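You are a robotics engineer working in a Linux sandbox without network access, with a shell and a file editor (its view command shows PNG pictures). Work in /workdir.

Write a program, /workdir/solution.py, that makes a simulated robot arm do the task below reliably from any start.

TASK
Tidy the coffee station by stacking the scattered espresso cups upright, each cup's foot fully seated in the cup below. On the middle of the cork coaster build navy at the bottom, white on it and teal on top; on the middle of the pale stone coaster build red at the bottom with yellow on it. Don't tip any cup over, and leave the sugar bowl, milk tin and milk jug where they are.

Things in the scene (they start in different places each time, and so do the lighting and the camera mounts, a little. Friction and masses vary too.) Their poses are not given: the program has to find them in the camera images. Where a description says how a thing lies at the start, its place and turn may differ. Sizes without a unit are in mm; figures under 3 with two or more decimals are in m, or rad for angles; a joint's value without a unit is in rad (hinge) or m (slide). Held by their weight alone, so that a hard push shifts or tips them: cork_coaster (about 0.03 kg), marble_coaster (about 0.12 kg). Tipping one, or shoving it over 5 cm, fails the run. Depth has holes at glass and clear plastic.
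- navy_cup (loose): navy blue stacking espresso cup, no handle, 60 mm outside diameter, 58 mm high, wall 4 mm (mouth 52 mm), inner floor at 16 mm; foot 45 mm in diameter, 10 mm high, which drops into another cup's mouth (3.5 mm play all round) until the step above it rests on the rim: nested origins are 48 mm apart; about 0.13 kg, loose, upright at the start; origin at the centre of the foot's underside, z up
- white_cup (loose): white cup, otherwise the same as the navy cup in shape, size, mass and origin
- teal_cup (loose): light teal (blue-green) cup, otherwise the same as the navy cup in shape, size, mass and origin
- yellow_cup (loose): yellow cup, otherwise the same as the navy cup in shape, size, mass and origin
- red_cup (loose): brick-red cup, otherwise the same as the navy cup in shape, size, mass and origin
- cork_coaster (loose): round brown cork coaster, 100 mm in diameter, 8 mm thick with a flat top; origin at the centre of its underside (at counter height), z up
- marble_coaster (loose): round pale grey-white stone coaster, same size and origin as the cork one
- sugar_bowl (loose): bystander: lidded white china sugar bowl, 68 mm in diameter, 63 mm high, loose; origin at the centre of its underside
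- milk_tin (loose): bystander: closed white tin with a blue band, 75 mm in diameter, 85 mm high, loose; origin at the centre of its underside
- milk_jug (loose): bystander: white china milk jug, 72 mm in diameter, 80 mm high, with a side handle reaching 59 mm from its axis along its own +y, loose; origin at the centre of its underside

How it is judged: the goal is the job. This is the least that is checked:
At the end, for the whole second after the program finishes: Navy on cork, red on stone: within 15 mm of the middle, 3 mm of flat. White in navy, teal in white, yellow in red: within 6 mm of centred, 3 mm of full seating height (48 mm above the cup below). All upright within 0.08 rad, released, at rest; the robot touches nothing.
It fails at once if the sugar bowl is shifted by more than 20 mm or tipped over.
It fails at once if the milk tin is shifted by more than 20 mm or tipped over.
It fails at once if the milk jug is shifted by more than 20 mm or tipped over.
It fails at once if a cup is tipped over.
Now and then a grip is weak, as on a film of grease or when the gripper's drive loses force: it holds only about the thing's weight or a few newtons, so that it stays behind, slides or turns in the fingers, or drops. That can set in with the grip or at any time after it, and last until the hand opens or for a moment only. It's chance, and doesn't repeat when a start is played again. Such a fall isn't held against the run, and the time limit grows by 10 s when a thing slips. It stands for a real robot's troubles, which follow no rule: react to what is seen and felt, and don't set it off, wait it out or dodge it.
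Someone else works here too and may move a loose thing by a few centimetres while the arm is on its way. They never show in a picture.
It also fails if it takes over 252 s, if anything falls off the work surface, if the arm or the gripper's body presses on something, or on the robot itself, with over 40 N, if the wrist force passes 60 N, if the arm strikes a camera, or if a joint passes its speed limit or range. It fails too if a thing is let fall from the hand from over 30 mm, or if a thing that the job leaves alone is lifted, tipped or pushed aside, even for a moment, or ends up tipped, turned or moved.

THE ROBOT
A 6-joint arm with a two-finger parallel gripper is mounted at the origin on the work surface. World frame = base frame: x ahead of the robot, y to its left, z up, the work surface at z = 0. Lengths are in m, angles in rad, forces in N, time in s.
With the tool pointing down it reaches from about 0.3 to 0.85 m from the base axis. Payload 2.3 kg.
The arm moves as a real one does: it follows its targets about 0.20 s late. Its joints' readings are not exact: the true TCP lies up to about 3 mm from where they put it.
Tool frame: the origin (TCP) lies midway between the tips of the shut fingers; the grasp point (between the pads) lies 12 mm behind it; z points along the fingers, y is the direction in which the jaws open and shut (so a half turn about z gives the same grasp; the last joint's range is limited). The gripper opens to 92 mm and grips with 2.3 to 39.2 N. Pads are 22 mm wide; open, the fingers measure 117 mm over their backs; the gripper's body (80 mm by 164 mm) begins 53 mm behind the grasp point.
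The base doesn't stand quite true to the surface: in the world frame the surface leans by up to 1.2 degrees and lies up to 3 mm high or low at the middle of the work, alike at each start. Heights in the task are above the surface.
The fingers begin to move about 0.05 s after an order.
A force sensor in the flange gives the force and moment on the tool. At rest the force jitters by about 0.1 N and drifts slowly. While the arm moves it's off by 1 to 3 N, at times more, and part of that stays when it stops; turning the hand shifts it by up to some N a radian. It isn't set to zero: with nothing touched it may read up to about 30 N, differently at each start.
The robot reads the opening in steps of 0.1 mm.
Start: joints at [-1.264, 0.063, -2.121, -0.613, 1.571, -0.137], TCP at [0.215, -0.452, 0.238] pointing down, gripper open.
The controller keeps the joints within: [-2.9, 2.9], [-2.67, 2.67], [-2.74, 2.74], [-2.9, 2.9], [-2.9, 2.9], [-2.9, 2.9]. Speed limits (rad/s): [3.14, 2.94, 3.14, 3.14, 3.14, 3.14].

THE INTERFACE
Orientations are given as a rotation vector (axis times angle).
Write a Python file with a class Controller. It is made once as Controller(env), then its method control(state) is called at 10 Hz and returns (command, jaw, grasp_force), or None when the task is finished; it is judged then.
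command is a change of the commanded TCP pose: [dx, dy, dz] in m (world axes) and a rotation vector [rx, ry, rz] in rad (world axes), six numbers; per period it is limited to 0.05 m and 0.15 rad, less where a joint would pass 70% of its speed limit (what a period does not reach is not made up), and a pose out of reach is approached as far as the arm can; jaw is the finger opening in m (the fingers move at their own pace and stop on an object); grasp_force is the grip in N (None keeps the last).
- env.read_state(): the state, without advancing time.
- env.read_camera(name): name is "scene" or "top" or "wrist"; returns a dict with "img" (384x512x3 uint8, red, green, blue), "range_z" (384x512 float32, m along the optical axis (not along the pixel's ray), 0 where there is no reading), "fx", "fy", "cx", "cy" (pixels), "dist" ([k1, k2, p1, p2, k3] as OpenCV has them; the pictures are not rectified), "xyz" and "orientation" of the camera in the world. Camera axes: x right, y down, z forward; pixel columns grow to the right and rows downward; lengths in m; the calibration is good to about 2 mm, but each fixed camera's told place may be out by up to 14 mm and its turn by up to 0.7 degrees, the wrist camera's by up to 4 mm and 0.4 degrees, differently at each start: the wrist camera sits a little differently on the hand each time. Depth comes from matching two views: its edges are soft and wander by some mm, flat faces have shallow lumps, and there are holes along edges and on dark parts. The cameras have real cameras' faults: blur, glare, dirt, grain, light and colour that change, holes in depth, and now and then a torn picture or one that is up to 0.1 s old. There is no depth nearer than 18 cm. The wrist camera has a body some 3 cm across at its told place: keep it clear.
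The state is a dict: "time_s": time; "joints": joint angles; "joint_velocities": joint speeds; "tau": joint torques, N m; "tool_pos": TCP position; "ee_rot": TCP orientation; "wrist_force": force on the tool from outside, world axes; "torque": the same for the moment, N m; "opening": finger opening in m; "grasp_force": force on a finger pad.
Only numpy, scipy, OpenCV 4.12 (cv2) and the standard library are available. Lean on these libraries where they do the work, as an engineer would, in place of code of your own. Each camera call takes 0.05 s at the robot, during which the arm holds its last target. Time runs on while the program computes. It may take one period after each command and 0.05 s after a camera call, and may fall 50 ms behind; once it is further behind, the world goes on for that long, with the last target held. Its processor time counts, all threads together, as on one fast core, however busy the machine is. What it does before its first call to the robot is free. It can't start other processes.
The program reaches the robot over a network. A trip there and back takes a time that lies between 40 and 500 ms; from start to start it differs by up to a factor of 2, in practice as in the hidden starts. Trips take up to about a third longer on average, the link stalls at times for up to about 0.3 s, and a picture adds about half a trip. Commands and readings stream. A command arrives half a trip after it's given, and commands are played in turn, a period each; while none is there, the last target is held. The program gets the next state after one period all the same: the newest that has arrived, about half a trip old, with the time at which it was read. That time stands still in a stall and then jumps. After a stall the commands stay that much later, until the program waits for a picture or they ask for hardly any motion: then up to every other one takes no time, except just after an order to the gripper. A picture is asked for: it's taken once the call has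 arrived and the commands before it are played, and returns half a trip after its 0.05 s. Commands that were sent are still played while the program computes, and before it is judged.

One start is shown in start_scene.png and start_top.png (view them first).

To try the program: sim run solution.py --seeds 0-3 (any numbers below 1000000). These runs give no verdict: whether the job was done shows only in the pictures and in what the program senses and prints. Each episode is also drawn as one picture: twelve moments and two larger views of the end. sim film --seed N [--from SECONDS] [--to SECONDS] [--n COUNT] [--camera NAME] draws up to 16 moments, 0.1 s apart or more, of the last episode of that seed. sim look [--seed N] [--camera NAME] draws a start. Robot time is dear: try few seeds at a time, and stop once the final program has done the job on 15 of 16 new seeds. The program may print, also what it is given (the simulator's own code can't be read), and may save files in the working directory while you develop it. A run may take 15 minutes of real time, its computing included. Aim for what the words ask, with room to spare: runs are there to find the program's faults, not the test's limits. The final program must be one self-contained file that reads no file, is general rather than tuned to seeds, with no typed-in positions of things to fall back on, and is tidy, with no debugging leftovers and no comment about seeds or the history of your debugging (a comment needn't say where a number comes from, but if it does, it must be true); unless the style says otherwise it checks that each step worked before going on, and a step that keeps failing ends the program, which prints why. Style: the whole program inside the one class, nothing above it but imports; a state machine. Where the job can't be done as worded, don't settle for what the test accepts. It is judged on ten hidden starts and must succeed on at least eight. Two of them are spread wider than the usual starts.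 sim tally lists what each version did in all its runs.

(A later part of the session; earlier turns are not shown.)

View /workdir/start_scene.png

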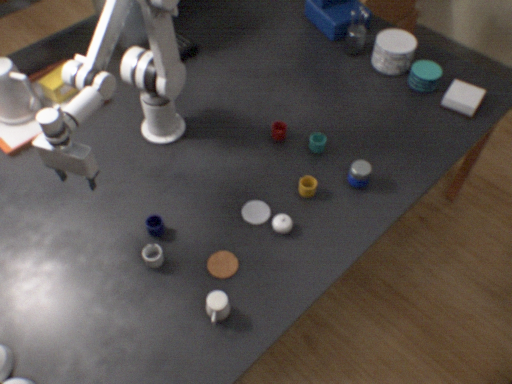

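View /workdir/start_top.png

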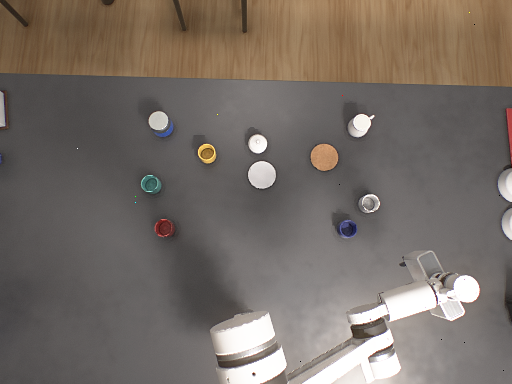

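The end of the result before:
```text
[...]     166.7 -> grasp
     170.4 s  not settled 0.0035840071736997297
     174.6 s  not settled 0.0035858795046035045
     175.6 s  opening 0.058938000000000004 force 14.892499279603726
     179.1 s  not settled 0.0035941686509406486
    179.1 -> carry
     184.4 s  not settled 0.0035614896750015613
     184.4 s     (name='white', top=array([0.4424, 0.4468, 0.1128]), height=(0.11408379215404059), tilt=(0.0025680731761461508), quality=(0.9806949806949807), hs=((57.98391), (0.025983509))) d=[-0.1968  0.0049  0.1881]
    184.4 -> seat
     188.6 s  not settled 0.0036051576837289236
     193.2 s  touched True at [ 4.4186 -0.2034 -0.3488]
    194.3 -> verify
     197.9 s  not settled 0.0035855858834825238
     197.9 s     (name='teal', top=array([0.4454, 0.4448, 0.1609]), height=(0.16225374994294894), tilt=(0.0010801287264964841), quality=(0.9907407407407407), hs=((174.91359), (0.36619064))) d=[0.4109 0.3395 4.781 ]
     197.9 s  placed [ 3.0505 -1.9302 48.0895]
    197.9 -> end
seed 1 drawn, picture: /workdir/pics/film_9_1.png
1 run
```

```bash
cd /workdir; cat > dev/lg.py <<'E'
import sys,pickle,numpy as np
from scipy.spatial.transform import Rotation as R
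np.set_printoptions(precision=2, suppress=True, linewidth=200)
pics,log=pickle.load(open(f'data/r_{sys.argv[1]}.pkl','rb'))
for a,b in zip(sys.argv[2::2],sys.argv[3::2]):
  for st,ph,job,cp,jaw in log:
    if float(a)<=st['time_s']<=float(b): print('%.2f'%st['time_s'],ph,st['tool_pos']*1e3,(st['tool_pos']-cp)*1e3,st['wrist_force'],'%.1f %.1f'%(st['opening']*1e3,st['grasp_force']),'%.3f'%abs(st['joint_velocities']).max(), st['joints'] if len(sys.argv)%2 else '')
  print()
E
python3 dev/lg.py 7701 32 48 79 84.5 j
```

View /workdir/pics/film_9_1.png

```text
32.02 grasp [426.33 -71.48  36.01] [-0.37  0.28  6.21] [ 3.   -2.05 -2.68] 91.8 0.0 0.186 [-0.32  0.63 -2.52 -1.59  1.56 -0.16]
32.12 grasp [426.45 -71.52  32.95] [-0.26  0.23  3.15] [ 3.02 -2.1  -3.29] 91.8 0.0 0.128 [-0.32  0.64 -2.52 -1.61  1.56 -0.16]
32.20 grasp [426.49 -71.53  31.2 ] [-0.22  0.23  1.41] [ 2.37 -2.27 -2.72] 91.8 0.0 0.073 [-0.32  0.65 -2.52 -1.61  1.56 -0.16]
32.30 grasp [426.68 -71.6   30.48] [-0.03  0.16  0.68] [ 2.74 -2.29 -2.17] 91.8 0.0 0.030 [-0.32  0.66 -2.52 -1.62  1.56 -0.16]
32.42 grasp [427.03 -71.71  30.61] [0.32 0.05 0.82] [ 2.72 -1.52 -2.16] 91.8 0.0 0.011 [-0.32  0.66 -2.52 -1.62  1.56 -0.16]
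32.52 grasp [427.06 -71.84  30.58] [ 0.36 -0.08  0.79] [ 2.69 -1.66 -1.86] 91.8 0.0 0.005 [-0.32  0.66 -2.52 -1.62  1.56 -0.16]
32.62 grasp [426.97 -71.9   30.39] [ 0.26 -0.15  0.6 ] [ 2.2  -1.82 -2.14] 91.8 0.0 0.005 [-0.32  0.66 -2.52 -1.62  1.56 -0.16]
32.73 grasp [426.84 -71.92  30.17] [ 0.14 -0.16  0.37] [ 2.4  -1.87 -1.75] 91.8 0.0 0.004 [-0.32  0.66 -2.52 -1.62  1.56 -0.16]
32.83 grasp [426.8  -71.94  30.08] [ 0.1  -0.18  0.29] [ 2.55 -1.88 -1.92] 91.8 0.0 0.001 [-0.32  0.66 -2.52 -1.62  1.56 -0.16]
32.92 grasp [426.79 -71.94  30.05] [ 0.09 -0.18  0.25] [ 2.65 -1.99 -1.75] 85.6 0.0 0.002 [-0.32  0.66 -2.52 -1.62  1.56 -0.16]
33.01 grasp [426.78 -71.93  30.03] [ 0.07 -0.17  0.23] [ 2.39 -1.76 -1.94] 75.5 0.0 0.001 [-0.32  0.66 -2.52 -1.62  1.56 -0.16]
33.09 grasp [426.77 -71.93  30.01] [ 0.07 -0.18  0.22] [ 2.33 -2.04 -2.  ] 64.8 0.0 0.001 [-0.32  0.66 -2.52 -1.62  1.56 -0.16]
33.21 grasp [426.77 -71.95  30.01] [ 0.07 -0.19  0.22] [ 2.36 -1.65 -1.65] 60.5 15.0 0.002 [-0.32  0.66 -2.52 -1.62  1.56 -0.16]
33.31 grasp [426.78 -71.95  30.02] [ 0.08 -0.19  0.22] [ 2.35 -2.02 -1.54] 60.5 15.0 0.002 [-0.32  0.66 -2.52 -1.62  1.56 -0.16]
33.42 grasp [426.77 -71.95  30.02] [ 0.08 -0.19 -2.16] [ 2.22 -1.85 -1.52] 60.5 15.0 0.002 [-0.32  0.66 -2.52 -1.62  1.56 -0.16]
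34.11 grasp [426.77 -71.95  30.01] [ 0.12 -0.18 -7.4 ] [ 2.08 -1.75 -1.26] 60.5 15.0 0.001 [-0.32  0.66 -2.52 -1.62  1.56 -0.16]
34.21 grasp [426.77 -71.95  30.01] [  0.15  -0.16 -12.63] [ 2.17 -1.88 -0.88] 60.5 15.0 0.002 [-0.32  0.66 -2.52 -1.62  1.56 -0.16]
34.31 grasp [426.77 -71.95  30.01] [  0.16  -0.17 -15.01] [ 2.11 -1.99 -1.09] 60.5 15.0 0.001 [-0.32  0.66 -2.52 -1.62  1.56 -0.16]
34.41 grasp [426.78 -71.95  30.01] [  0.17  -0.17 -15.  ] [ 1.95 -1.77 -0.91] 60.5 15.0 0.002 [-0.32  0.66 -2.52 -1.62  1.56 -0.16]
34.52 grasp [426.76 -71.95  30.13] [  0.15  -0.16 -14.88] [ 2.78 -1.98 -3.38] 60.5 15.0 0.042 [-0.32  0.66 -2.52 -1.62  1.56 -0.16]
34.61 grasp [426.59 -71.89  31.04] [ -0.02  -0.11 -13.97] [ 2.47 -1.96 -3.68] 60.5 15.0 0.119 [-0.32  0.65 -2.52 -1.61  1.56 -0.16]
34.70 grasp [427.03 -72.05  34.35] [  0.42  -0.26 -10.67] [ 2.71 -2.42 -4.56] 60.5 15.0 0.208 [-0.32  0.64 -2.52 -1.6   1.56 -0.16]
34.79 grasp [427.48 -72.19  39.35] [ 0.87 -0.41 -5.67] [ 3.18 -2.15 -4.18] 60.5 15.0 0.229 [-0.32  0.62 -2.52 -1.58  1.56 -0.16]
34.88 grasp [427.79 -72.3   43.47] [ 1.19 -0.51 -1.55] [ 3.73 -2.26 -4.57] 60.5 15.0 0.162 [-0.32  0.6  -2.52 -1.57  1.56 -0.16]
35.00 grasp [427.66 -72.25  45.79] [ 1.05 -0.47  0.78] [ 2.96 -2.6  -3.51] 60.5 15.0 0.045 [-0.32  0.59 -2.52 -1.56  1.56 -0.16]
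35.10 grasp [426.97 -72.08  45.25] [ 0.37 -0.29  0.24] [ 3.04 -1.65 -3.7 ] 60.5 15.0 0.020 [-0.32  0.59 -2.52 -1.56  1.56 -0.16]
35.21 carry [426.64 -72.03  44.98] [ 0.09 -0.3  -5.36] [ 2.74 -1.54 -3.85] 60.5 15.0 0.007 [-0.32  0.59 -2.52 -1.56  1.56 -0.16]
35.89 carry [426.63 -72.04  45.18] [  6.46   6.07 -10.61] [ 2.41 -1.56 -3.55] 60.5 15.0 0.001 [-0.32  0.59 -2.52 -1.56  1.56 -0.16]
35.98 carry [426.63 -72.04  45.17] [ 21.39  21.27 -10.61] [ 2.76 -1.48 -3.86] 60.5 15.0 0.002 [-0.32  0.59 -2.52 -1.56  1.56 -0.16]
36.08 carry [426.65 -72.04  45.19] [ 39.54  39.73 -10.59] [ 2.75 -1.8  -3.61] 60.5 15.0 0.002 [-0.32  0.59 -2.52 -1.56  1.56 -0.16]
36.19 carry [426.64 -72.04  45.19] [ 59.25  59.81 -10.6 ] [ 2.5  -1.57 -3.5 ] 60.5 15.0 0.002 [-0.32  0.59 -2.52 -1.55  1.56 -0.16]
36.30 carry [426.18 -71.89  45.45] [ 78.52  80.06 -10.34] [ 2.39 -1.6  -4.25] 60.5 15.0 0.116 [-0.32  0.59 -2.52 -1.55  1.56 -0.16]
36.38 carry [425.44 -72.45  47.99] [95.92 97.95 -7.81] [ 3.95 -2.29 -4.03] 60.5 15.0 0.204 [-0.32  0.57 -2.53 -1.54  1.56 -0.15]
36.49 carry [421.52 -78.23  54.08] [106.92 107.38  -1.71] [ 4.33 -1.95 -3.99] 60.5 15.0 0.258 [-0.34  0.55 -2.54 -1.53  1.56 -0.14]
36.59 carry [410.58 -90.08  56.82] [106.11 105.84   1.03] [ 2.04 -2.14 -3.76] 60.5 15.0 0.448 [-0.38  0.54 -2.57 -1.55  1.56 -0.14]
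36.67 carry [ 398.61 -101.77   56.78] [97.87 97.95  0.98] [ 3.74 -2.34 -2.51] 60.5 15.0 0.556 [-0.41  0.53 -2.59 -1.57  1.57 -0.14]
36.79 carry [ 375.73 -124.65   56.49] [74.99 75.08  0.69] [ 2.03 -2.76 -5.72] 60.5 15.0 0.672 [-0.49  0.53 -2.64 -1.62  1.57 -0.14]
36.88 carry [ 358.28 -142.4    56.54] [57.55 57.32  0.74] [ 2.03 -4.85 -4.51] 60.5 15.0 0.698 [-0.55  0.54 -2.68 -1.66  1.57 -0.15]
36.99 carry [ 338.34 -162.24   56.35] [37.61 37.48  0.56] [ 2.53 -4.04 -3.33] 60.5 15.0 0.659 [-0.63  0.54 -2.71 -1.69  1.57 -0.16]
37.09 carry [ 322.5  -177.85   55.98] [21.76 21.87  0.18] [ 2.26 -3.72 -4.52] 60.5 15.0 0.542 [-0.69  0.55 -2.73 -1.72  1.57 -0.17]
37.19 carry [ 311.74 -190.03   55.88] [11.    9.69  0.08] [ 2.27 -3.73 -4.35] 60.5 15.0 0.356 [-0.73  0.55 -2.74 -1.73  1.57 -0.18]
37.29 carry [ 306.91 -197.9    56.51] [6.17 1.82 0.72] [ 3.28 -3.87 -3.8 ] 60.5 15.0 0.157 [-0.76  0.55 -2.74 -1.73  1.57 -0.18]
37.39 carry [ 305.37 -200.85   56.71] [ 4.63 -1.13  0.92] [ 2.88 -2.73 -4.61] 60.5 15.0 0.042 [-0.77  0.55 -2.74 -1.73  1.57 -0.19]
37.50 carry [ 304.84 -201.5    56.44] [ 4.1  -1.78  0.65] [ 3.18 -3.26 -4.22] 60.5 15.0 0.010 [-0.77  0.55 -2.74 -1.74  1.57 -0.19]
37.59 carry [ 304.65 -201.65   56.25] [ 3.91 -1.93  0.45] [ 2.87 -3.24 -4.16] 60.5 15.0 0.006 [-0.77  0.55 -2.74 -1.74  1.57 -0.19]
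37.69 carry [ 304.51 -201.82   56.18] [ 3.77 -2.1   0.38] [ 3.14 -3.76 -4.51] 60.5 15.0 0.006 [-0.77  0.55 -2.74 -1.74  1.57 -0.19]
37.77 carry [ 304.43 -201.94   56.16] [ 3.69 -2.22  0.37] [ 2.9  -4.01 -4.39] 60.5 15.0 0.007 [-0.77  0.55 -2.74 -1.74  1.57 -0.19]
37.88 carry [ 304.32 -202.1    56.15] [ 3.59 -2.37  0.36] [ 3.14 -3.51 -4.22] 60.5 15.0 0.003 [-0.77  0.55 -2.74 -1.74  1.57 -0.19]
37.98 carry [ 304.27 -202.17   56.14] [ 3.53 -2.45  0.35] [ 2.95 -3.15 -4.25] 60.5 15.0 0.002 [-0.77  0.55 -2.74 -1.74  1.57 -0.19]
38.10 carry [ 304.23 -202.23   56.14] [ 3.49 -2.51  0.34] [ 3.06 -3.36 -4.27] 60.5 15.0 0.001 [-0.77  0.55 -2.74 -1.74  1.57 -0.19]
38.18 carry [ 304.21 -202.25   56.13] [ 3.47 -2.52  0.33] [ 3.12 -3.24 -4.49] 60.5 15.0 0.002 [-0.77  0.55 -2.74 -1.74  1.57 -0.19]
38.29 carry [ 304.21 -202.27   56.13] [ 3.48 -2.54  0.33] [ 3.29 -3.31 -4.4 ] 60.5 15.0 0.002 [-0.77  0.55 -2.74 -1.74  1.57 -0.19]
38.39 carry [ 304.2  -202.27   56.13] [ 3.47 -2.55  0.33] [ 3.16 -3.52 -4.14] 60.5 15.0 0.002 [-0.77  0.55 -2.74 -1.74  1.57 -0.19]
38.50 carry [ 304.2  -202.27   56.13] [ 3.46 -2.55  0.33] [ 3.09 -3.64 -4.36] 60.5 15.0 0.001 [-0.77  0.55 -2.74 -1.74  1.57 -0.19]
38.58 carry [ 304.2  -202.27   56.13] [ 3.46 -2.55  0.33] [ 3.35 -3.38 -4.18] 60.5 15.0 0.001 [-0.77  0.55 -2.74 -1.74  1.57 -0.19]
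38.68 carry [ 304.19 -202.27   56.12] [ 3.46 -2.54  0.33] [ 3.08 -3.41 -4.39] 60.5 15.0 0.001 [-0.77  0.55 -2.74 -1.74  1.57 -0.19]
38.78 carry [ 304.2  -202.26   56.13] [ 3.46 -2.54  0.33] [ 3.25 -3.43 -4.44] 60.5 15.0 0.001 [-0.77  0.55 -2.74 -1.74  1.57 -0.19]
38.87 carry [ 304.19 -202.26   56.12] [ 3.46 -2.54  0.33] [ 3.12 -3.29 -4.58] 60.5 15.0 0.002 [-0.77  0.55 -2.74 -1.74  1.57 -0.19]
38.98 carry [ 304.19 -202.26   56.12] [ 3.45 -2.54  0.32] [ 3.23 -3.33 -4.32] 60.5 15.0 0.001 [-0.77  0.55 -2.74 -1.74  1.57 -0.19]
39.08 carry [ 304.2  -202.26   56.12] [ 3.46 -2.54  0.33] [ 3.12 -3.6  -4.07] 60.5 15.0 0.001 [-0.77  0.55 -2.74 -1.74  1.57 -0.19]
39.16 carry [ 304.2  -202.27   56.12] [ 3.46 -2.55  0.33] [ 3.19 -3.25 -4.3 ] 60.5 15.0 0.002 [-0.77  0.55 -2.74 -1.74  1.57 -0.19]
39.27 seat [ 304.19 -202.26   56.12] [ 1.67 -1.62  0.29] [ 3.19 -3.55 -4.48] 60.5 15.0 0.001 [-0.77  0.55 -2.74 -1.74  1.57 -0.19]
39.96 seat [ 304.19 -202.27   56.13] [-3.19  0.92  0.19] [ 3.21 -3.48 -4.38] 60.5 15.0 0.002 [-0.77  0.55 -2.74 -1.74  1.57 -0.19]
40.07 seat [ 304.19 -202.25   56.12] [-10.47   4.72   0.04] [ 3.3  -3.3  -4.29] 60.5 15.0 0.001 [-0.77  0.55 -2.74 -1.74  1.57 -0.19]
40.17 seat [ 304.19 -202.27   56.12] [-19.47   9.38  -0.14] [ 3.06 -3.22 -4.12] 60.5 15.0 0.002 [-0.77  0.55 -2.74 -1.74  1.57 -0.19]
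40.27 seat [ 304.18 -202.25   56.12] [-29.49  14.62  -0.35] [ 3.21 -3.41 -4.52] 60.5 15.0 0.002 [-0.77  0.55 -2.74 -1.74  1.57 -0.19]
40.37 seat [ 304.19 -202.25   56.12] [-39.86  20.02  -0.56] [ 3.07 -3.58 -4.26] 60.5 15.0 0.002 [-0.77  0.55 -2.74 -1.74  1.57 -0.19]
40.47 seat [ 303.13 -201.11   54.7 ] [-50.94  26.38  -2.19] [ 3.18 -4.24 -3.93] 60.5 15.0 0.144 [-0.77  0.55 -2.74 -1.73  1.57 -0.19]
40.57 seat [ 303.86 -200.25   53.15] [-59.2   31.92  -3.92] [ 2.12 -3.88 -4.62] 60.5 15.0 0.236 [-0.77  0.55 -2.73 -1.71  1.57 -0.18]
40.66 seat [ 311.02 -204.5    54.07] [-54.4   28.92   2.57] [ 1.99 -4.75 -5.81] 60.5 15.0 0.323 [-0.77  0.54 -2.71 -1.68  1.57 -0.18]
40.76 seat [ 321.18 -210.62   55.54] [-44.3   22.86   9.53] [ 3.03 -3.23 -4.14] 60.5 15.0 0.350 [-0.76  0.54 -2.68 -1.65  1.57 -0.17]
40.87 seat [ 331.18 -215.79   55.78] [-34.32  17.71  11.77] [ 2.39 -3.84 -3.45] 60.5 15.0 0.370 [-0.75  0.53 -2.64 -1.61  1.57 -0.16]
40.97 seat [ 340.95 -220.82   55.91] [-24.54  12.68  11.9 ] [ 3.15 -3.48 -3.77] 60.5 15.0 0.362 [-0.74  0.53 -2.61 -1.58  1.57 -0.16]
41.06 seat [ 350.21 -225.7    56.31] [-15.29   7.8   12.31] [ 2.63 -2.29 -3.79] 60.5 15.0 0.350 [-0.74  0.53 -2.57 -1.54  1.57 -0.15]
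41.17 seat [ 360.54 -231.42   57.26] [-4.96  2.08 13.25] [ 3.69 -4.54 -3.85] 60.5 15.0 0.260 [-0.73  0.53 -2.54 -1.52  1.57 -0.14]
41.25 seat [ 365.4  -234.09   55.24] [-0.09 -0.59 11.23] [ 2.95 -3.81 -3.26] 60.5 15.0 0.212 [-0.73  0.55 -2.52 -1.52  1.57 -0.14]
41.35 seat [ 366.34 -234.18   48.84] [ 0.84 -0.68  4.84] [ 2.73 -3.68 -3.  ] 60.5 15.0 0.223 [-0.73  0.57 -2.52 -1.52  1.57 -0.14]
41.43 seat [ 366.05 -233.73   44.66] [ 0.56 -0.23  0.65] [ 1.8  -3.85 -3.48] 60.5 15.0 0.136 [-0.73  0.58 -2.51 -1.53  1.57 -0.14]
41.57 seat [ 366.93 -234.38   43.22] [ 1.43 -0.88 -0.78] [ 2.49 -3.76 -3.19] 60.5 15.0 0.035 [-0.73  0.59 -2.51 -1.54  1.57 -0.14]
41.67 seat [ 367.89 -235.14   43.99] [ 2.39 -1.64 -0.01] [ 1.96 -3.68 -3.92] 60.5 15.0 0.013 [-0.73  0.59 -2.51 -1.54  1.57 -0.14]
41.76 seat [ 368.23 -235.4    44.27] [ 2.73 -1.9   0.26] [ 2.17 -4.28 -3.46] 60.5 15.0 0.007 [-0.73  0.59 -2.51 -1.54  1.57 -0.14]
41.87 seat [ 368.38 -235.51   44.4 ] [ 2.88 -2.01  0.39] [ 2.27 -4.59 -3.61] 60.5 15.0 0.003 [-0.73  0.59 -2.51 -1.55  1.57 -0.14]
41.95 seat [ 368.46 -235.57   44.45] [ 2.96 -2.07  0.45] [ 2.24 -4.08 -3.75] 60.5 15.0 0.003 [-0.73  0.59 -2.51 -1.55  1.57 -0.14]
42.07 seat [ 368.5 -235.6   44.4] [ 3.   -2.09  0.39] [ 2.38 -3.99 -3.78] 60.5 15.0 0.005 [-0.73  0.59 -2.51 -1.55  1.57 -0.14]
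42.17 seat [ 368.47 -235.56   44.25] [ 2.97 -2.06  0.24] [ 2.27 -4.1  -3.57] 60.5 15.0 0.002 [-0.73  0.59 -2.51 -1.55  1.57 -0.14]
42.27 seat [ 368.43 -235.53   44.16] [ 2.94 -2.03  0.15] [ 2.08 -4.03 -3.49] 60.5 15.0 0.001 [-0.73  0.59 -2.51 -1.55  1.57 -0.14]
42.38 seat [ 368.43 -235.53   44.13] [ 2.93 -2.03  0.12] [ 2.2  -4.34 -3.55] 60.5 15.0 0.002 [-0.73  0.59 -2.51 -1.55  1.57 -0.14]
42.46 seat [ 368.44 -235.54   44.13] [ 2.95 -2.04  0.12] [ 2.33 -4.02 -3.48] 60.5 15.0 0.001 [-0.73  0.59 -2.51 -1.55  1.57 -0.14]
42.57 seat [ 368.44 -235.54   44.12] [ 2.94 -2.04  0.11] [ 2.22 -4.1  -3.45] 60.5 15.0 0.001 [-0.73  0.59 -2.51 -1.55  1.57 -0.14]
42.65 seat [ 368.45 -235.54   44.12] [ 2.95 -2.04  0.12] [ 2.17 -4.29 -3.64] 60.5 15.0 0.001 [-0.73  0.59 -2.51 -1.55  1.57 -0.14]
42.77 seat [ 368.44 -235.54   44.11] [ 2.94 -2.04  0.11] [ 2.23 -4.22 -3.75] 60.5 15.0 0.002 [-0.73  0.59 -2.51 -1.55  1.57 -0.14]
42.86 seat [ 368.44 -235.54   44.11] [ 2.94 -2.04  0.1 ] [ 2.21 -4.25 -3.46] 60.5 15.0 0.001 [-0.73  0.59 -2.51 -1.55  1.57 -0.14]
42.96 seat [ 368.44 -235.54   44.11] [ 2.94 -2.04  0.1 ] [ 2.17 -4.19 -3.74] 60.5 15.0 0.001 [-0.73  0.59 -2.51 -1.55  1.57 -0.14]
43.08 seat [ 368.45 -235.54   44.12] [ 2.95 -2.04  0.11] [ 2.23 -4.11 -3.67] 60.5 15.0 0.003 [-0.73  0.59 -2.51 -1.55  1.57 -0.14]
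43.17 seat [ 368.44 -235.54   44.11] [ 2.94 -2.04  0.1 ] [ 1.93 -3.95 -3.61] 60.5 15.0 0.001 [-0.73  0.59 -2.51 -1.55  1.57 -0.14]
43.27 seat [ 368.44 -235.54   44.11] [ 2.94 -2.04  0.1 ] [ 1.89 -4.21 -3.64] 60.5 15.0 0.001 [-0.73  0.59 -2.51 -1.55  1.57 -0.14]
43.36 seat [ 368.44 -235.53   44.11] [ 2.94 -2.03  0.1 ] [ 2.16 -3.93 -3.92] 60.5 15.0 0.002 [-0.73  0.59 -2.51 -1.55  1.57 -0.14]
43.47 seat [ 368.44 -235.54   44.11] [ 2.94 -2.04  0.11] [ 2.09 -4.17 -3.69] 60.5 15.0 0.001 [-0.73  0.59 -2.51 -1.55  1.57 -0.14]
44.15 seat [ 368.44 -235.54   44.11] [ 2.94 -2.04  0.1 ] [ 2.25 -3.88 -3.83] 60.5 15.0 0.002 [-0.73  0.59 -2.51 -1.55  1.57 -0.14]
44.25 seat [ 368.44 -235.54   44.11] [ 2.94 -2.04  0.1 ] [ 2.28 -4.09 -3.87] 60.5 15.0 0.002 [-0.73  0.59 -2.51 -1.55  1.57 -0.14]
44.36 seat [ 368.45 -235.54   44.11] [ 2.95 -2.04  0.11] [ 2.23 -4.25 -3.64] 60.5 15.0 0.001 [-0.73  0.59 -2.51 -1.55  1.57 -0.14]
44.46 seat [ 368.44 -235.54   44.11] [ 2.93 -2.03  0.8 ] [ 2.18 -4.13 -3.96] 60.5 15.0 0.001 [-0.73  0.59 -2.51 -1.55  1.57 -0.14]
44.56 seat [ 368.44 -235.54   44.11] [ 2.93 -2.03  1.51] [ 2.22 -4.27 -3.53] 60.5 15.0 0.001 [-0.73  0.59 -2.51 -1.55  1.57 -0.14]
44.64 seat [ 368.44 -235.54   44.11] [ 2.92 -2.02  2.21] [ 2.26 -4.04 -3.7 ] 60.5 15.0 0.001 [-0.73  0.59 -2.51 -1.55  1.57 -0.14]
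44.76 seat [ 368.44 -235.54   44.11] [ 2.91 -2.01  2.9 ] [ 2.24 -4.05 -3.82] 60.5 15.0 0.002 [-0.73  0.59 -2.51 -1.55  1.57 -0.14]
44.87 seat [ 368.44 -235.54   44.11] [ 2.91 -2.01  3.61] [ 2.18 -4.15 -3.84] 60.5 15.0 0.002 [-0.73  0.59 -2.51 -1.55  1.57 -0.14]
44.96 seat [ 368.48 -235.57   44.09] [ 2.94 -2.03  4.29] [ 2.44 -4.08 -3.9 ] 60.5 15.0 0.015 [-0.73  0.59 -2.51 -1.55  1.57 -0.14]
45.06 seat [ 368.47 -235.56   43.69] [ 2.92 -2.01  4.58] [ 2.26 -4.18 -4.18] 60.5 15.0 0.026 [-0.73  0.6  -2.51 -1.55  1.57 -0.14]
45.16 seat [ 368.47 -235.57   42.97] [ 2.91 -2.01  4.56] [ 2.32 -4.43 -3.2 ] 60.5 15.0 0.033 [-0.73  0.6  -2.51 -1.55  1.57 -0.14]
45.26 seat [ 368.46 -235.56   42.22] [ 2.9  -1.99  4.51] [ 2.32 -4.04 -3.35] 60.5 15.0 0.032 [-0.73  0.6  -2.51 -1.55  1.57 -0.14]
45.36 seat [ 368.45 -235.55   41.52] [ 2.87 -1.97  4.51] [ 3.06 -3.63 -3.53] 60.5 15.0 0.032 [-0.73  0.61 -2.51 -1.56  1.57 -0.14]
45.45 seat [ 368.46 -235.56   40.92] [ 2.88 -1.98  4.61] [ 3.13 -4.04 -3.78] 60.5 15.0 0.032 [-0.73  0.61 -2.51 -1.56  1.57 -0.14]
45.56 seat [ 368.48 -235.58   40.19] [ 2.89 -1.99  4.58] [ 3.15 -4.19 -3.66] 60.5 15.0 0.032 [-0.73  0.61 -2.51 -1.56  1.57 -0.14]
45.66 seat [ 368.49 -235.58   39.52] [ 2.9  -1.98  4.51] [ 2.64 -4.33 -4.23] 60.5 15.0 0.031 [-0.73  0.62 -2.51 -1.57  1.57 -0.14]
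45.74 seat [ 368.71 -235.77   39.24] [ 3.12 -2.18  4.23] [ 1.98 -4.42  0.07] 60.5 15.0 0.048 [-0.73  0.62 -2.51 -1.57  1.57 -0.14]
45.85 seat [ 369.26 -236.26   39.19] [ 3.67 -2.66  4.18] [ 0.71 -3.06  6.12] 60.5 15.0 0.042 [-0.73  0.62 -2.51 -1.57  1.57 -0.14]
45.96 seat [ 369.81 -236.73   39.14] [ 4.22 -3.13  4.13] [-0.05 -2.05 11.16] 60.5 15.0 0.045 [-0.73  0.62 -2.51 -1.58  1.57 -0.14]
46.06 seat [ 370.33 -237.18   39.11] [ 4.74 -3.58  4.11] [-1.07 -1.27 15.57] 60.5 15.0 0.044 [-0.73  0.63 -2.5  -1.58  1.57 -0.14]
46.16 seat [ 370.83 -237.63   39.07] [ 5.24 -4.03  4.07] [-1.43 -1.11 20.08] 60.5 15.0 0.041 [-0.73  0.63 -2.5  -1.59  1.57 -0.14]
46.25 seat [ 371.17 -237.95   38.97] [ 5.58 -4.35  3.97] [-2.46 -0.96 23.23] 60.5 15.0 0.030 [-0.73  0.63 -2.5  -1.59  1.57 -0.14]
46.35 seat [ 371.36 -238.13   38.93] [ 5.77 -4.53  3.92] [-2.22 -0.49 24.58] 60.5 15.0 0.010 [-0.73  0.63 -2.5  -1.59  1.57 -0.14]
46.46 seat [ 371.4  -238.17   38.92] [ 5.8  -4.57  3.92] [-2.29 -0.14 24.48] 60.5 15.0 0.003 [-0.73  0.63 -2.5  -1.59  1.57 -0.14]
46.56 seat [ 371.41 -238.18   38.93] [ 5.82 -4.58  3.92] [-2.6  -0.43 24.59] 60.5 15.0 0.002 [-0.73  0.63 -2.5  -1.59  1.57 -0.14]
46.66 seat [ 371.42 -238.17   38.92] [ 5.82 -4.57  3.91] [-2.88 -0.26 24.84] 60.5 15.0 0.001 [-0.73  0.63 -2.5  -1.59  1.57 -0.14]
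46.76 seat [ 371.42 -238.19   38.93] [ 5.82 -4.59  3.92] [-2.63 -0.09 24.63] 60.5 15.0 0.001 [-0.73  0.63 -2.5  -1.59  1.57 -0.14]
46.85 seat [ 371.41 -238.17   38.92] [ 5.82 -4.57  3.92] [-2.72 -0.26 24.73] 60.5 15.0 0.000 [-0.73  0.63 -2.5  -1.59  1.57 -0.14]
46.96 seat [ 371.42 -238.18   38.93] [ 5.82 -4.59  3.92] [-2.65 -0.15 24.81] 60.5 15.0 0.002 [-0.73  0.63 -2.5  -1.59  1.57 -0.14]
47.06 seat [ 370.05 -236.99   36.75] [ 4.46 -3.4   1.75] [ 2.45 -3.74 -2.26] 67.7 0.0 0.030 [-0.73  0.63 -2.5  -1.59  1.57 -0.14]
47.16 seat [ 369.6  -236.6    35.79] [ 4.   -3.    0.79] [ 2.46 -3.78 -2.52] 80.0 0.0 0.009 [-0.73  0.64 -2.5  -1.59  1.57 -0.14]
47.26 seat [ 369.15 -236.2    35.38] [ 3.56 -2.6   0.37] [ 2.52 -4.04 -2.56] 89.9 0.0 0.009 [-0.73  0.64 -2.5  -1.59  1.57 -0.14]
47.33 seat [ 368.87 -235.95   35.19] [ 3.28 -2.35  0.18] [ 2.33 -4.24 -2.49] 91.4 0.0 0.006 [-0.73  0.64 -2.5  -1.58  1.57 -0.14]
47.46 seat [ 368.65 -235.74   35.02] [ 3.05 -2.15  0.01] [ 2.42 -4.6  -2.02] 91.8 0.0 0.003 [-0.73  0.64 -2.5  -1.58  1.57 -0.14]
47.57 seat [ 368.57 -235.67   34.95] [ 2.97 -2.08 -0.06] [ 2.41 -4.58 -2.37] 91.8 0.0 0.001 [-0.73  0.64 -2.5  -1.58  1.57 -0.14]
47.66 verify [ 368.51 -235.63   34.9 ] [ 2.79 -1.95 -2.54] [ 2.54 -4.72 -2.31] 91.8 0.0 0.002 [-0.73  0.64 -2.51 -1.58  1.57 -0.14]
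47.75 verify [ 368.47 -235.59   34.87] [ 2.42 -1.71 -9.25] [ 2.78 -4.71 -2.37] 91.8 0.0 0.001 [-0.73  0.64 -2.51 -1.58  1.57 -0.14]
47.86 verify [ 368.44 -235.56   34.85] [  1.89  -1.36 -19.25] [ 2.69 -4.48 -2.24] 91.8 0.0 0.002 [-0.73  0.64 -2.51 -1.58  1.57 -0.14]
47.95 verify [ 368.43 -235.56   34.84] [  1.25  -0.96 -31.6 ] [ 2.64 -4.29 -2.27] 91.8 0.0 0.001 [-0.73  0.64 -2.51 -1.58  1.57 -0.14]

79.49 seat [ 373.55 -238.96  102.23] [ 2.94 -2.04  0.1 ] [ 2.42 -4.25 -4.14] 59.5 15.0 0.003 [-0.72  0.34 -2.48 -1.26  1.57 -0.15]
79.59 seat [ 373.55 -238.96  102.24] [ 2.94 -2.04  0.11] [ 2.19 -4.13 -4.06] 59.5 15.0 0.001 [-0.72  0.34 -2.48 -1.26  1.57 -0.15]
79.70 seat [ 373.55 -238.96  102.23] [ 2.94 -2.03  0.1 ] [ 2.42 -4.11 -4.02] 59.5 15.0 0.002 [-0.72  0.34 -2.48 -1.26  1.57 -0.15]
79.78 seat [ 373.55 -238.96  102.23] [ 2.93 -2.03  0.8 ] [ 2.24 -4.12 -4.25] 59.5 15.0 0.002 [-0.72  0.34 -2.48 -1.26  1.57 -0.15]
79.88 seat [ 373.55 -238.96  102.23] [ 2.92 -2.02  1.5 ] [ 2.16 -4.23 -3.98] 59.5 15.0 0.002 [-0.72  0.34 -2.48 -1.26  1.57 -0.15]
79.99 seat [ 373.55 -238.96  102.23] [ 2.92 -2.02  2.2 ] [ 2.25 -3.9  -4.44] 59.5 15.0 0.001 [-0.72  0.34 -2.48 -1.26  1.57 -0.15]
80.09 seat [ 373.55 -238.96  102.23] [ 2.91 -2.    2.9 ] [ 2.29 -4.4  -4.  ] 59.5 15.0 0.001 [-0.72  0.34 -2.48 -1.26  1.57 -0.15]
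80.19 seat [ 373.54 -238.96  102.22] [ 2.9 -2.   3.6] [ 2.13 -4.03 -4.12] 59.5 15.0 0.002 [-0.72  0.34 -2.48 -1.26  1.57 -0.15]
80.29 seat [ 373.62 -239.03  102.26] [ 2.96 -2.06  4.33] [ 2.16 -4.28 -4.05] 59.5 15.0 0.017 [-0.72  0.34 -2.48 -1.26  1.57 -0.15]
80.38 seat [ 373.73 -239.12  102.07] [ 3.07 -2.14  4.84] [ 3.08 -3.67 -3.97] 59.5 15.0 0.021 [-0.72  0.34 -2.48 -1.26  1.57 -0.15]
80.48 seat [ 373.8  -239.18  101.4 ] [ 3.13 -2.2   4.88] [ 2.74 -4.16 -4.05] 59.5 15.0 0.029 [-0.72  0.34 -2.48 -1.27  1.57 -0.15]
80.58 seat [ 373.89 -239.26  100.82] [ 3.22 -2.27  4.99] [ 2.28 -4.21 -4.04] 59.5 15.0 0.032 [-0.72  0.35 -2.48 -1.27  1.57 -0.15]
80.69 seat [ 374.06 -239.42  100.17] [ 3.38 -2.42  5.04] [ 2.05 -4.   -4.13] 59.5 15.0 0.032 [-0.72  0.35 -2.48 -1.27  1.57 -0.15]
80.79 seat [ 374.13 -239.47   99.55] [ 3.44 -2.46  5.12] [ 2.19 -3.56 -3.39] 59.5 15.0 0.033 [-0.72  0.35 -2.48 -1.28  1.57 -0.15]
80.88 seat [ 373.94 -239.3    98.82] [ 3.24 -2.29  5.09] [ 2.58 -3.18 -3.8 ] 59.5 15.0 0.033 [-0.72  0.36 -2.48 -1.28  1.57 -0.15]
80.97 seat [ 373.74 -239.13   97.96] [ 3.03 -2.11  4.93] [ 2.02 -3.44 -3.68] 59.5 15.0 0.033 [-0.72  0.36 -2.48 -1.28  1.57 -0.15]
81.08 seat [ 373.69 -239.09   97.16] [ 2.98 -2.06  4.84] [ 2.9  -4.12 -3.42] 59.5 15.0 0.035 [-0.72  0.36 -2.48 -1.29  1.57 -0.15]
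81.19 seat [ 373.68 -239.08   96.39] [ 2.96 -2.04  4.77] [ 2.17 -4.59 -3.26] 59.5 15.0 0.032 [-0.72  0.37 -2.48 -1.29  1.57 -0.15]
81.29 seat [ 373.67 -239.07   95.68] [ 2.94 -2.02  4.76] [ 2.96 -4.89 -3.02] 59.5 15.0 0.033 [-0.72  0.37 -2.48 -1.29  1.57 -0.15]
81.39 seat [ 373.66 -239.05   94.96] [ 2.92 -2.    4.73] [ 2.68 -4.64 -3.5 ] 59.5 15.0 0.032 [-0.72  0.37 -2.48 -1.3   1.57 -0.15]
81.49 seat [ 373.66 -239.06   94.27] [ 2.92 -2.    4.74] [ 2.5  -3.69 -3.37] 59.5 15.0 0.036 [-0.72  0.37 -2.48 -1.3   1.57 -0.15]
81.59 seat [ 373.66 -239.06   93.56] [ 2.91 -2.    4.73] [ 2.53 -3.48 -3.6 ] 59.5 15.0 0.033 [-0.72  0.38 -2.48 -1.3   1.57 -0.15]
81.66 seat [ 373.66 -239.06   93.09] [ 2.9  -1.99  4.96] [ 2.52 -3.28 -3.65] 59.5 15.0 0.032 [-0.72  0.38 -2.48 -1.3   1.57 -0.15]
81.79 seat [ 373.67 -239.07   92.16] [ 2.91 -1.99  4.73] [ 3.22 -2.98 -3.38] 59.5 15.0 0.035 [-0.72  0.38 -2.48 -1.31  1.57 -0.15]
81.89 seat [ 373.67 -239.08   91.46] [ 2.9  -1.99  4.73] [ 2.38 -3.11 -3.73] 59.5 15.0 0.032 [-0.72  0.39 -2.48 -1.31  1.57 -0.15]
81.99 seat [ 373.69 -239.08   90.76] [ 2.91 -1.99  4.73] [ 2.54 -3.84 -3.7 ] 59.5 15.0 0.031 [-0.72  0.39 -2.48 -1.32  1.57 -0.15]
82.09 seat [ 373.7  -239.1    90.07] [ 2.91 -1.99  4.74] [ 2.68 -3.84 -3.57] 59.5 15.0 0.035 [-0.72  0.39 -2.48 -1.32  1.57 -0.15]
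82.19 seat [ 373.7  -239.1    89.35] [ 2.9  -1.99  4.72] [ 2.74 -4.06 -3.12] 59.5 15.0 0.035 [-0.72  0.4  -2.48 -1.32  1.57 -0.15]
82.29 seat [ 373.71 -239.1    88.66] [ 2.91 -1.98  4.73] [ 2.3  -3.56 -3.62] 59.5 15.0 0.033 [-0.72  0.4  -2.48 -1.33  1.57 -0.15]
82.38 seat [ 373.72 -239.11   88.02] [ 2.91 -1.98  4.79] [ 2.41 -3.99 -3.99] 59.5 15.0 0.033 [-0.72  0.4  -2.48 -1.33  1.57 -0.15]
82.50 seat [ 373.82 -239.17   87.31] [ 3.01 -2.05  4.08] [ 2.93 -3.27 -0.68] 59.5 15.0 0.053 [-0.72  0.4  -2.48 -1.33  1.57 -0.15]
82.58 seat [ 374.17 -239.47   87.27] [ 3.36 -2.34  4.04] [ 1.05 -2.88  3.89] 59.5 15.0 0.047 [-0.72  0.41 -2.48 -1.34  1.57 -0.15]
82.67 seat [ 374.58 -239.86   87.22] [ 3.77 -2.73  3.99] [ 0.64 -1.95  8.97] 59.5 15.0 0.049 [-0.72  0.41 -2.48 -1.34  1.57 -0.15]
82.79 seat [ 375.12 -240.33   87.24] [ 4.31 -3.2   4.01] [-0.03 -0.72 14.62] 59.5 15.0 0.044 [-0.72  0.41 -2.48 -1.35  1.57 -0.15]
82.89 seat [ 375.51 -240.7    87.15] [ 4.7  -3.57  3.92] [-0.82 -0.49 18.6 ] 59.4 15.0 0.047 [-0.72  0.41 -2.48 -1.35  1.57 -0.15]
82.98 seat [ 375.81 -240.96   87.  ] [ 5.   -3.83  3.77] [-0.39 -0.63 19.58] 59.4 15.0 0.031 [-0.72  0.42 -2.48 -1.35  1.57 -0.15]
83.09 seat [ 376.02 -241.15   86.92] [ 5.21 -4.02  3.7 ] [-0.44 -0.27 21.94] 59.4 15.0 0.013 [-0.72  0.42 -2.48 -1.36  1.57 -0.15]
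83.19 seat [ 376.08 -241.2    86.94] [ 5.27 -4.08  3.71] [-0.34 -0.35 21.58] 59.4 15.0 0.003 [-0.72  0.42 -2.48 -1.36  1.57 -0.15]
83.26 seat [ 376.09 -241.17   86.91] [ 5.28 -4.05  3.68] [ 0.6   0.12 20.74] 59.4 15.0 0.002 [-0.72  0.42 -2.48 -1.36  1.57 -0.15]
83.39 seat [ 376.11 -241.18   86.91] [ 5.3  -4.06  3.68] [ 0.6   0.06 20.87] 59.4 15.0 0.003 [-0.72  0.42 -2.48 -1.36  1.57 -0.15]
83.48 seat [ 376.11 -241.18   86.91] [ 5.3  -4.06  3.68] [ 0.29  0.19 20.8 ] 59.4 15.0 0.003 [-0.72  0.42 -2.48 -1.36  1.57 -0.15]
83.59 seat [ 376.1  -241.19   86.91] [ 5.29 -4.06  3.68] [ 0.31 -0.01 20.86] 59.4 15.0 0.002 [-0.72  0.42 -2.48 -1.36  1.57 -0.15]
83.61 seat [ 376.11 -241.19   86.91] [ 5.3  -4.07  3.68] [ 0.33  0.15 20.56] 59.4 15.0 0.001 [-0.72  0.42 -2.48 -1.36  1.57 -0.15]
83.78 seat [ 374.74 -240.03   84.94] [ 3.93 -2.91  1.71] [ 2.94 -3.46 -2.2 ] 64.8 0.0 0.029 [-0.72  0.42 -2.48 -1.35  1.57 -0.15]
83.89 seat [ 373.99 -239.36   83.58] [ 3.18 -2.24  0.35] [ 2.48 -4.25 -2.73] 77.9 0.0 0.010 [-0.72  0.42 -2.49 -1.35  1.57 -0.15]
83.98 seat [ 373.84 -239.22   83.31] [ 3.03 -2.1   0.08] [ 2.77 -4.14 -2.2 ] 88.6 0.0 0.006 [-0.72  0.42 -2.49 -1.35  1.57 -0.15]
84.09 seat [ 373.75 -239.15   83.2 ] [ 2.94 -2.03 -0.03] [ 2.91 -4.06 -2.41] 91.5 0.0 0.005 [-0.72  0.42 -2.49 -1.35  1.57 -0.15]
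84.19 seat [ 373.71 -239.12   83.14] [ 2.9  -1.99 -0.09] [ 2.87 -4.07 -2.44] 91.8 0.0 0.002 [-0.72  0.42 -2.49 -1.35  1.57 -0.15]
84.28 verify [ 373.68 -239.09   83.1 ] [ 2.75 -1.89 -2.57] [ 2.66 -3.83 -2.49] 91.8 0.0 0.003 [-0.72  0.42 -2.49 -1.35  1.57 -0.15]
84.38 verify [ 373.65 -239.07   83.07] [ 2.39 -1.67 -9.29] [ 2.86 -3.97 -2.3 ] 91.8 0.0 0.002 [-0.72  0.42 -2.49 -1.35  1.57 -0.15]
84.48 verify [ 373.64 -239.06   83.05] [  1.88  -1.35 -19.3 ] [ 2.68 -4.12 -2.39] 91.8 0.0 0.002 [-0.72  0.42 -2.49 -1.35  1.57 -0.15]
```

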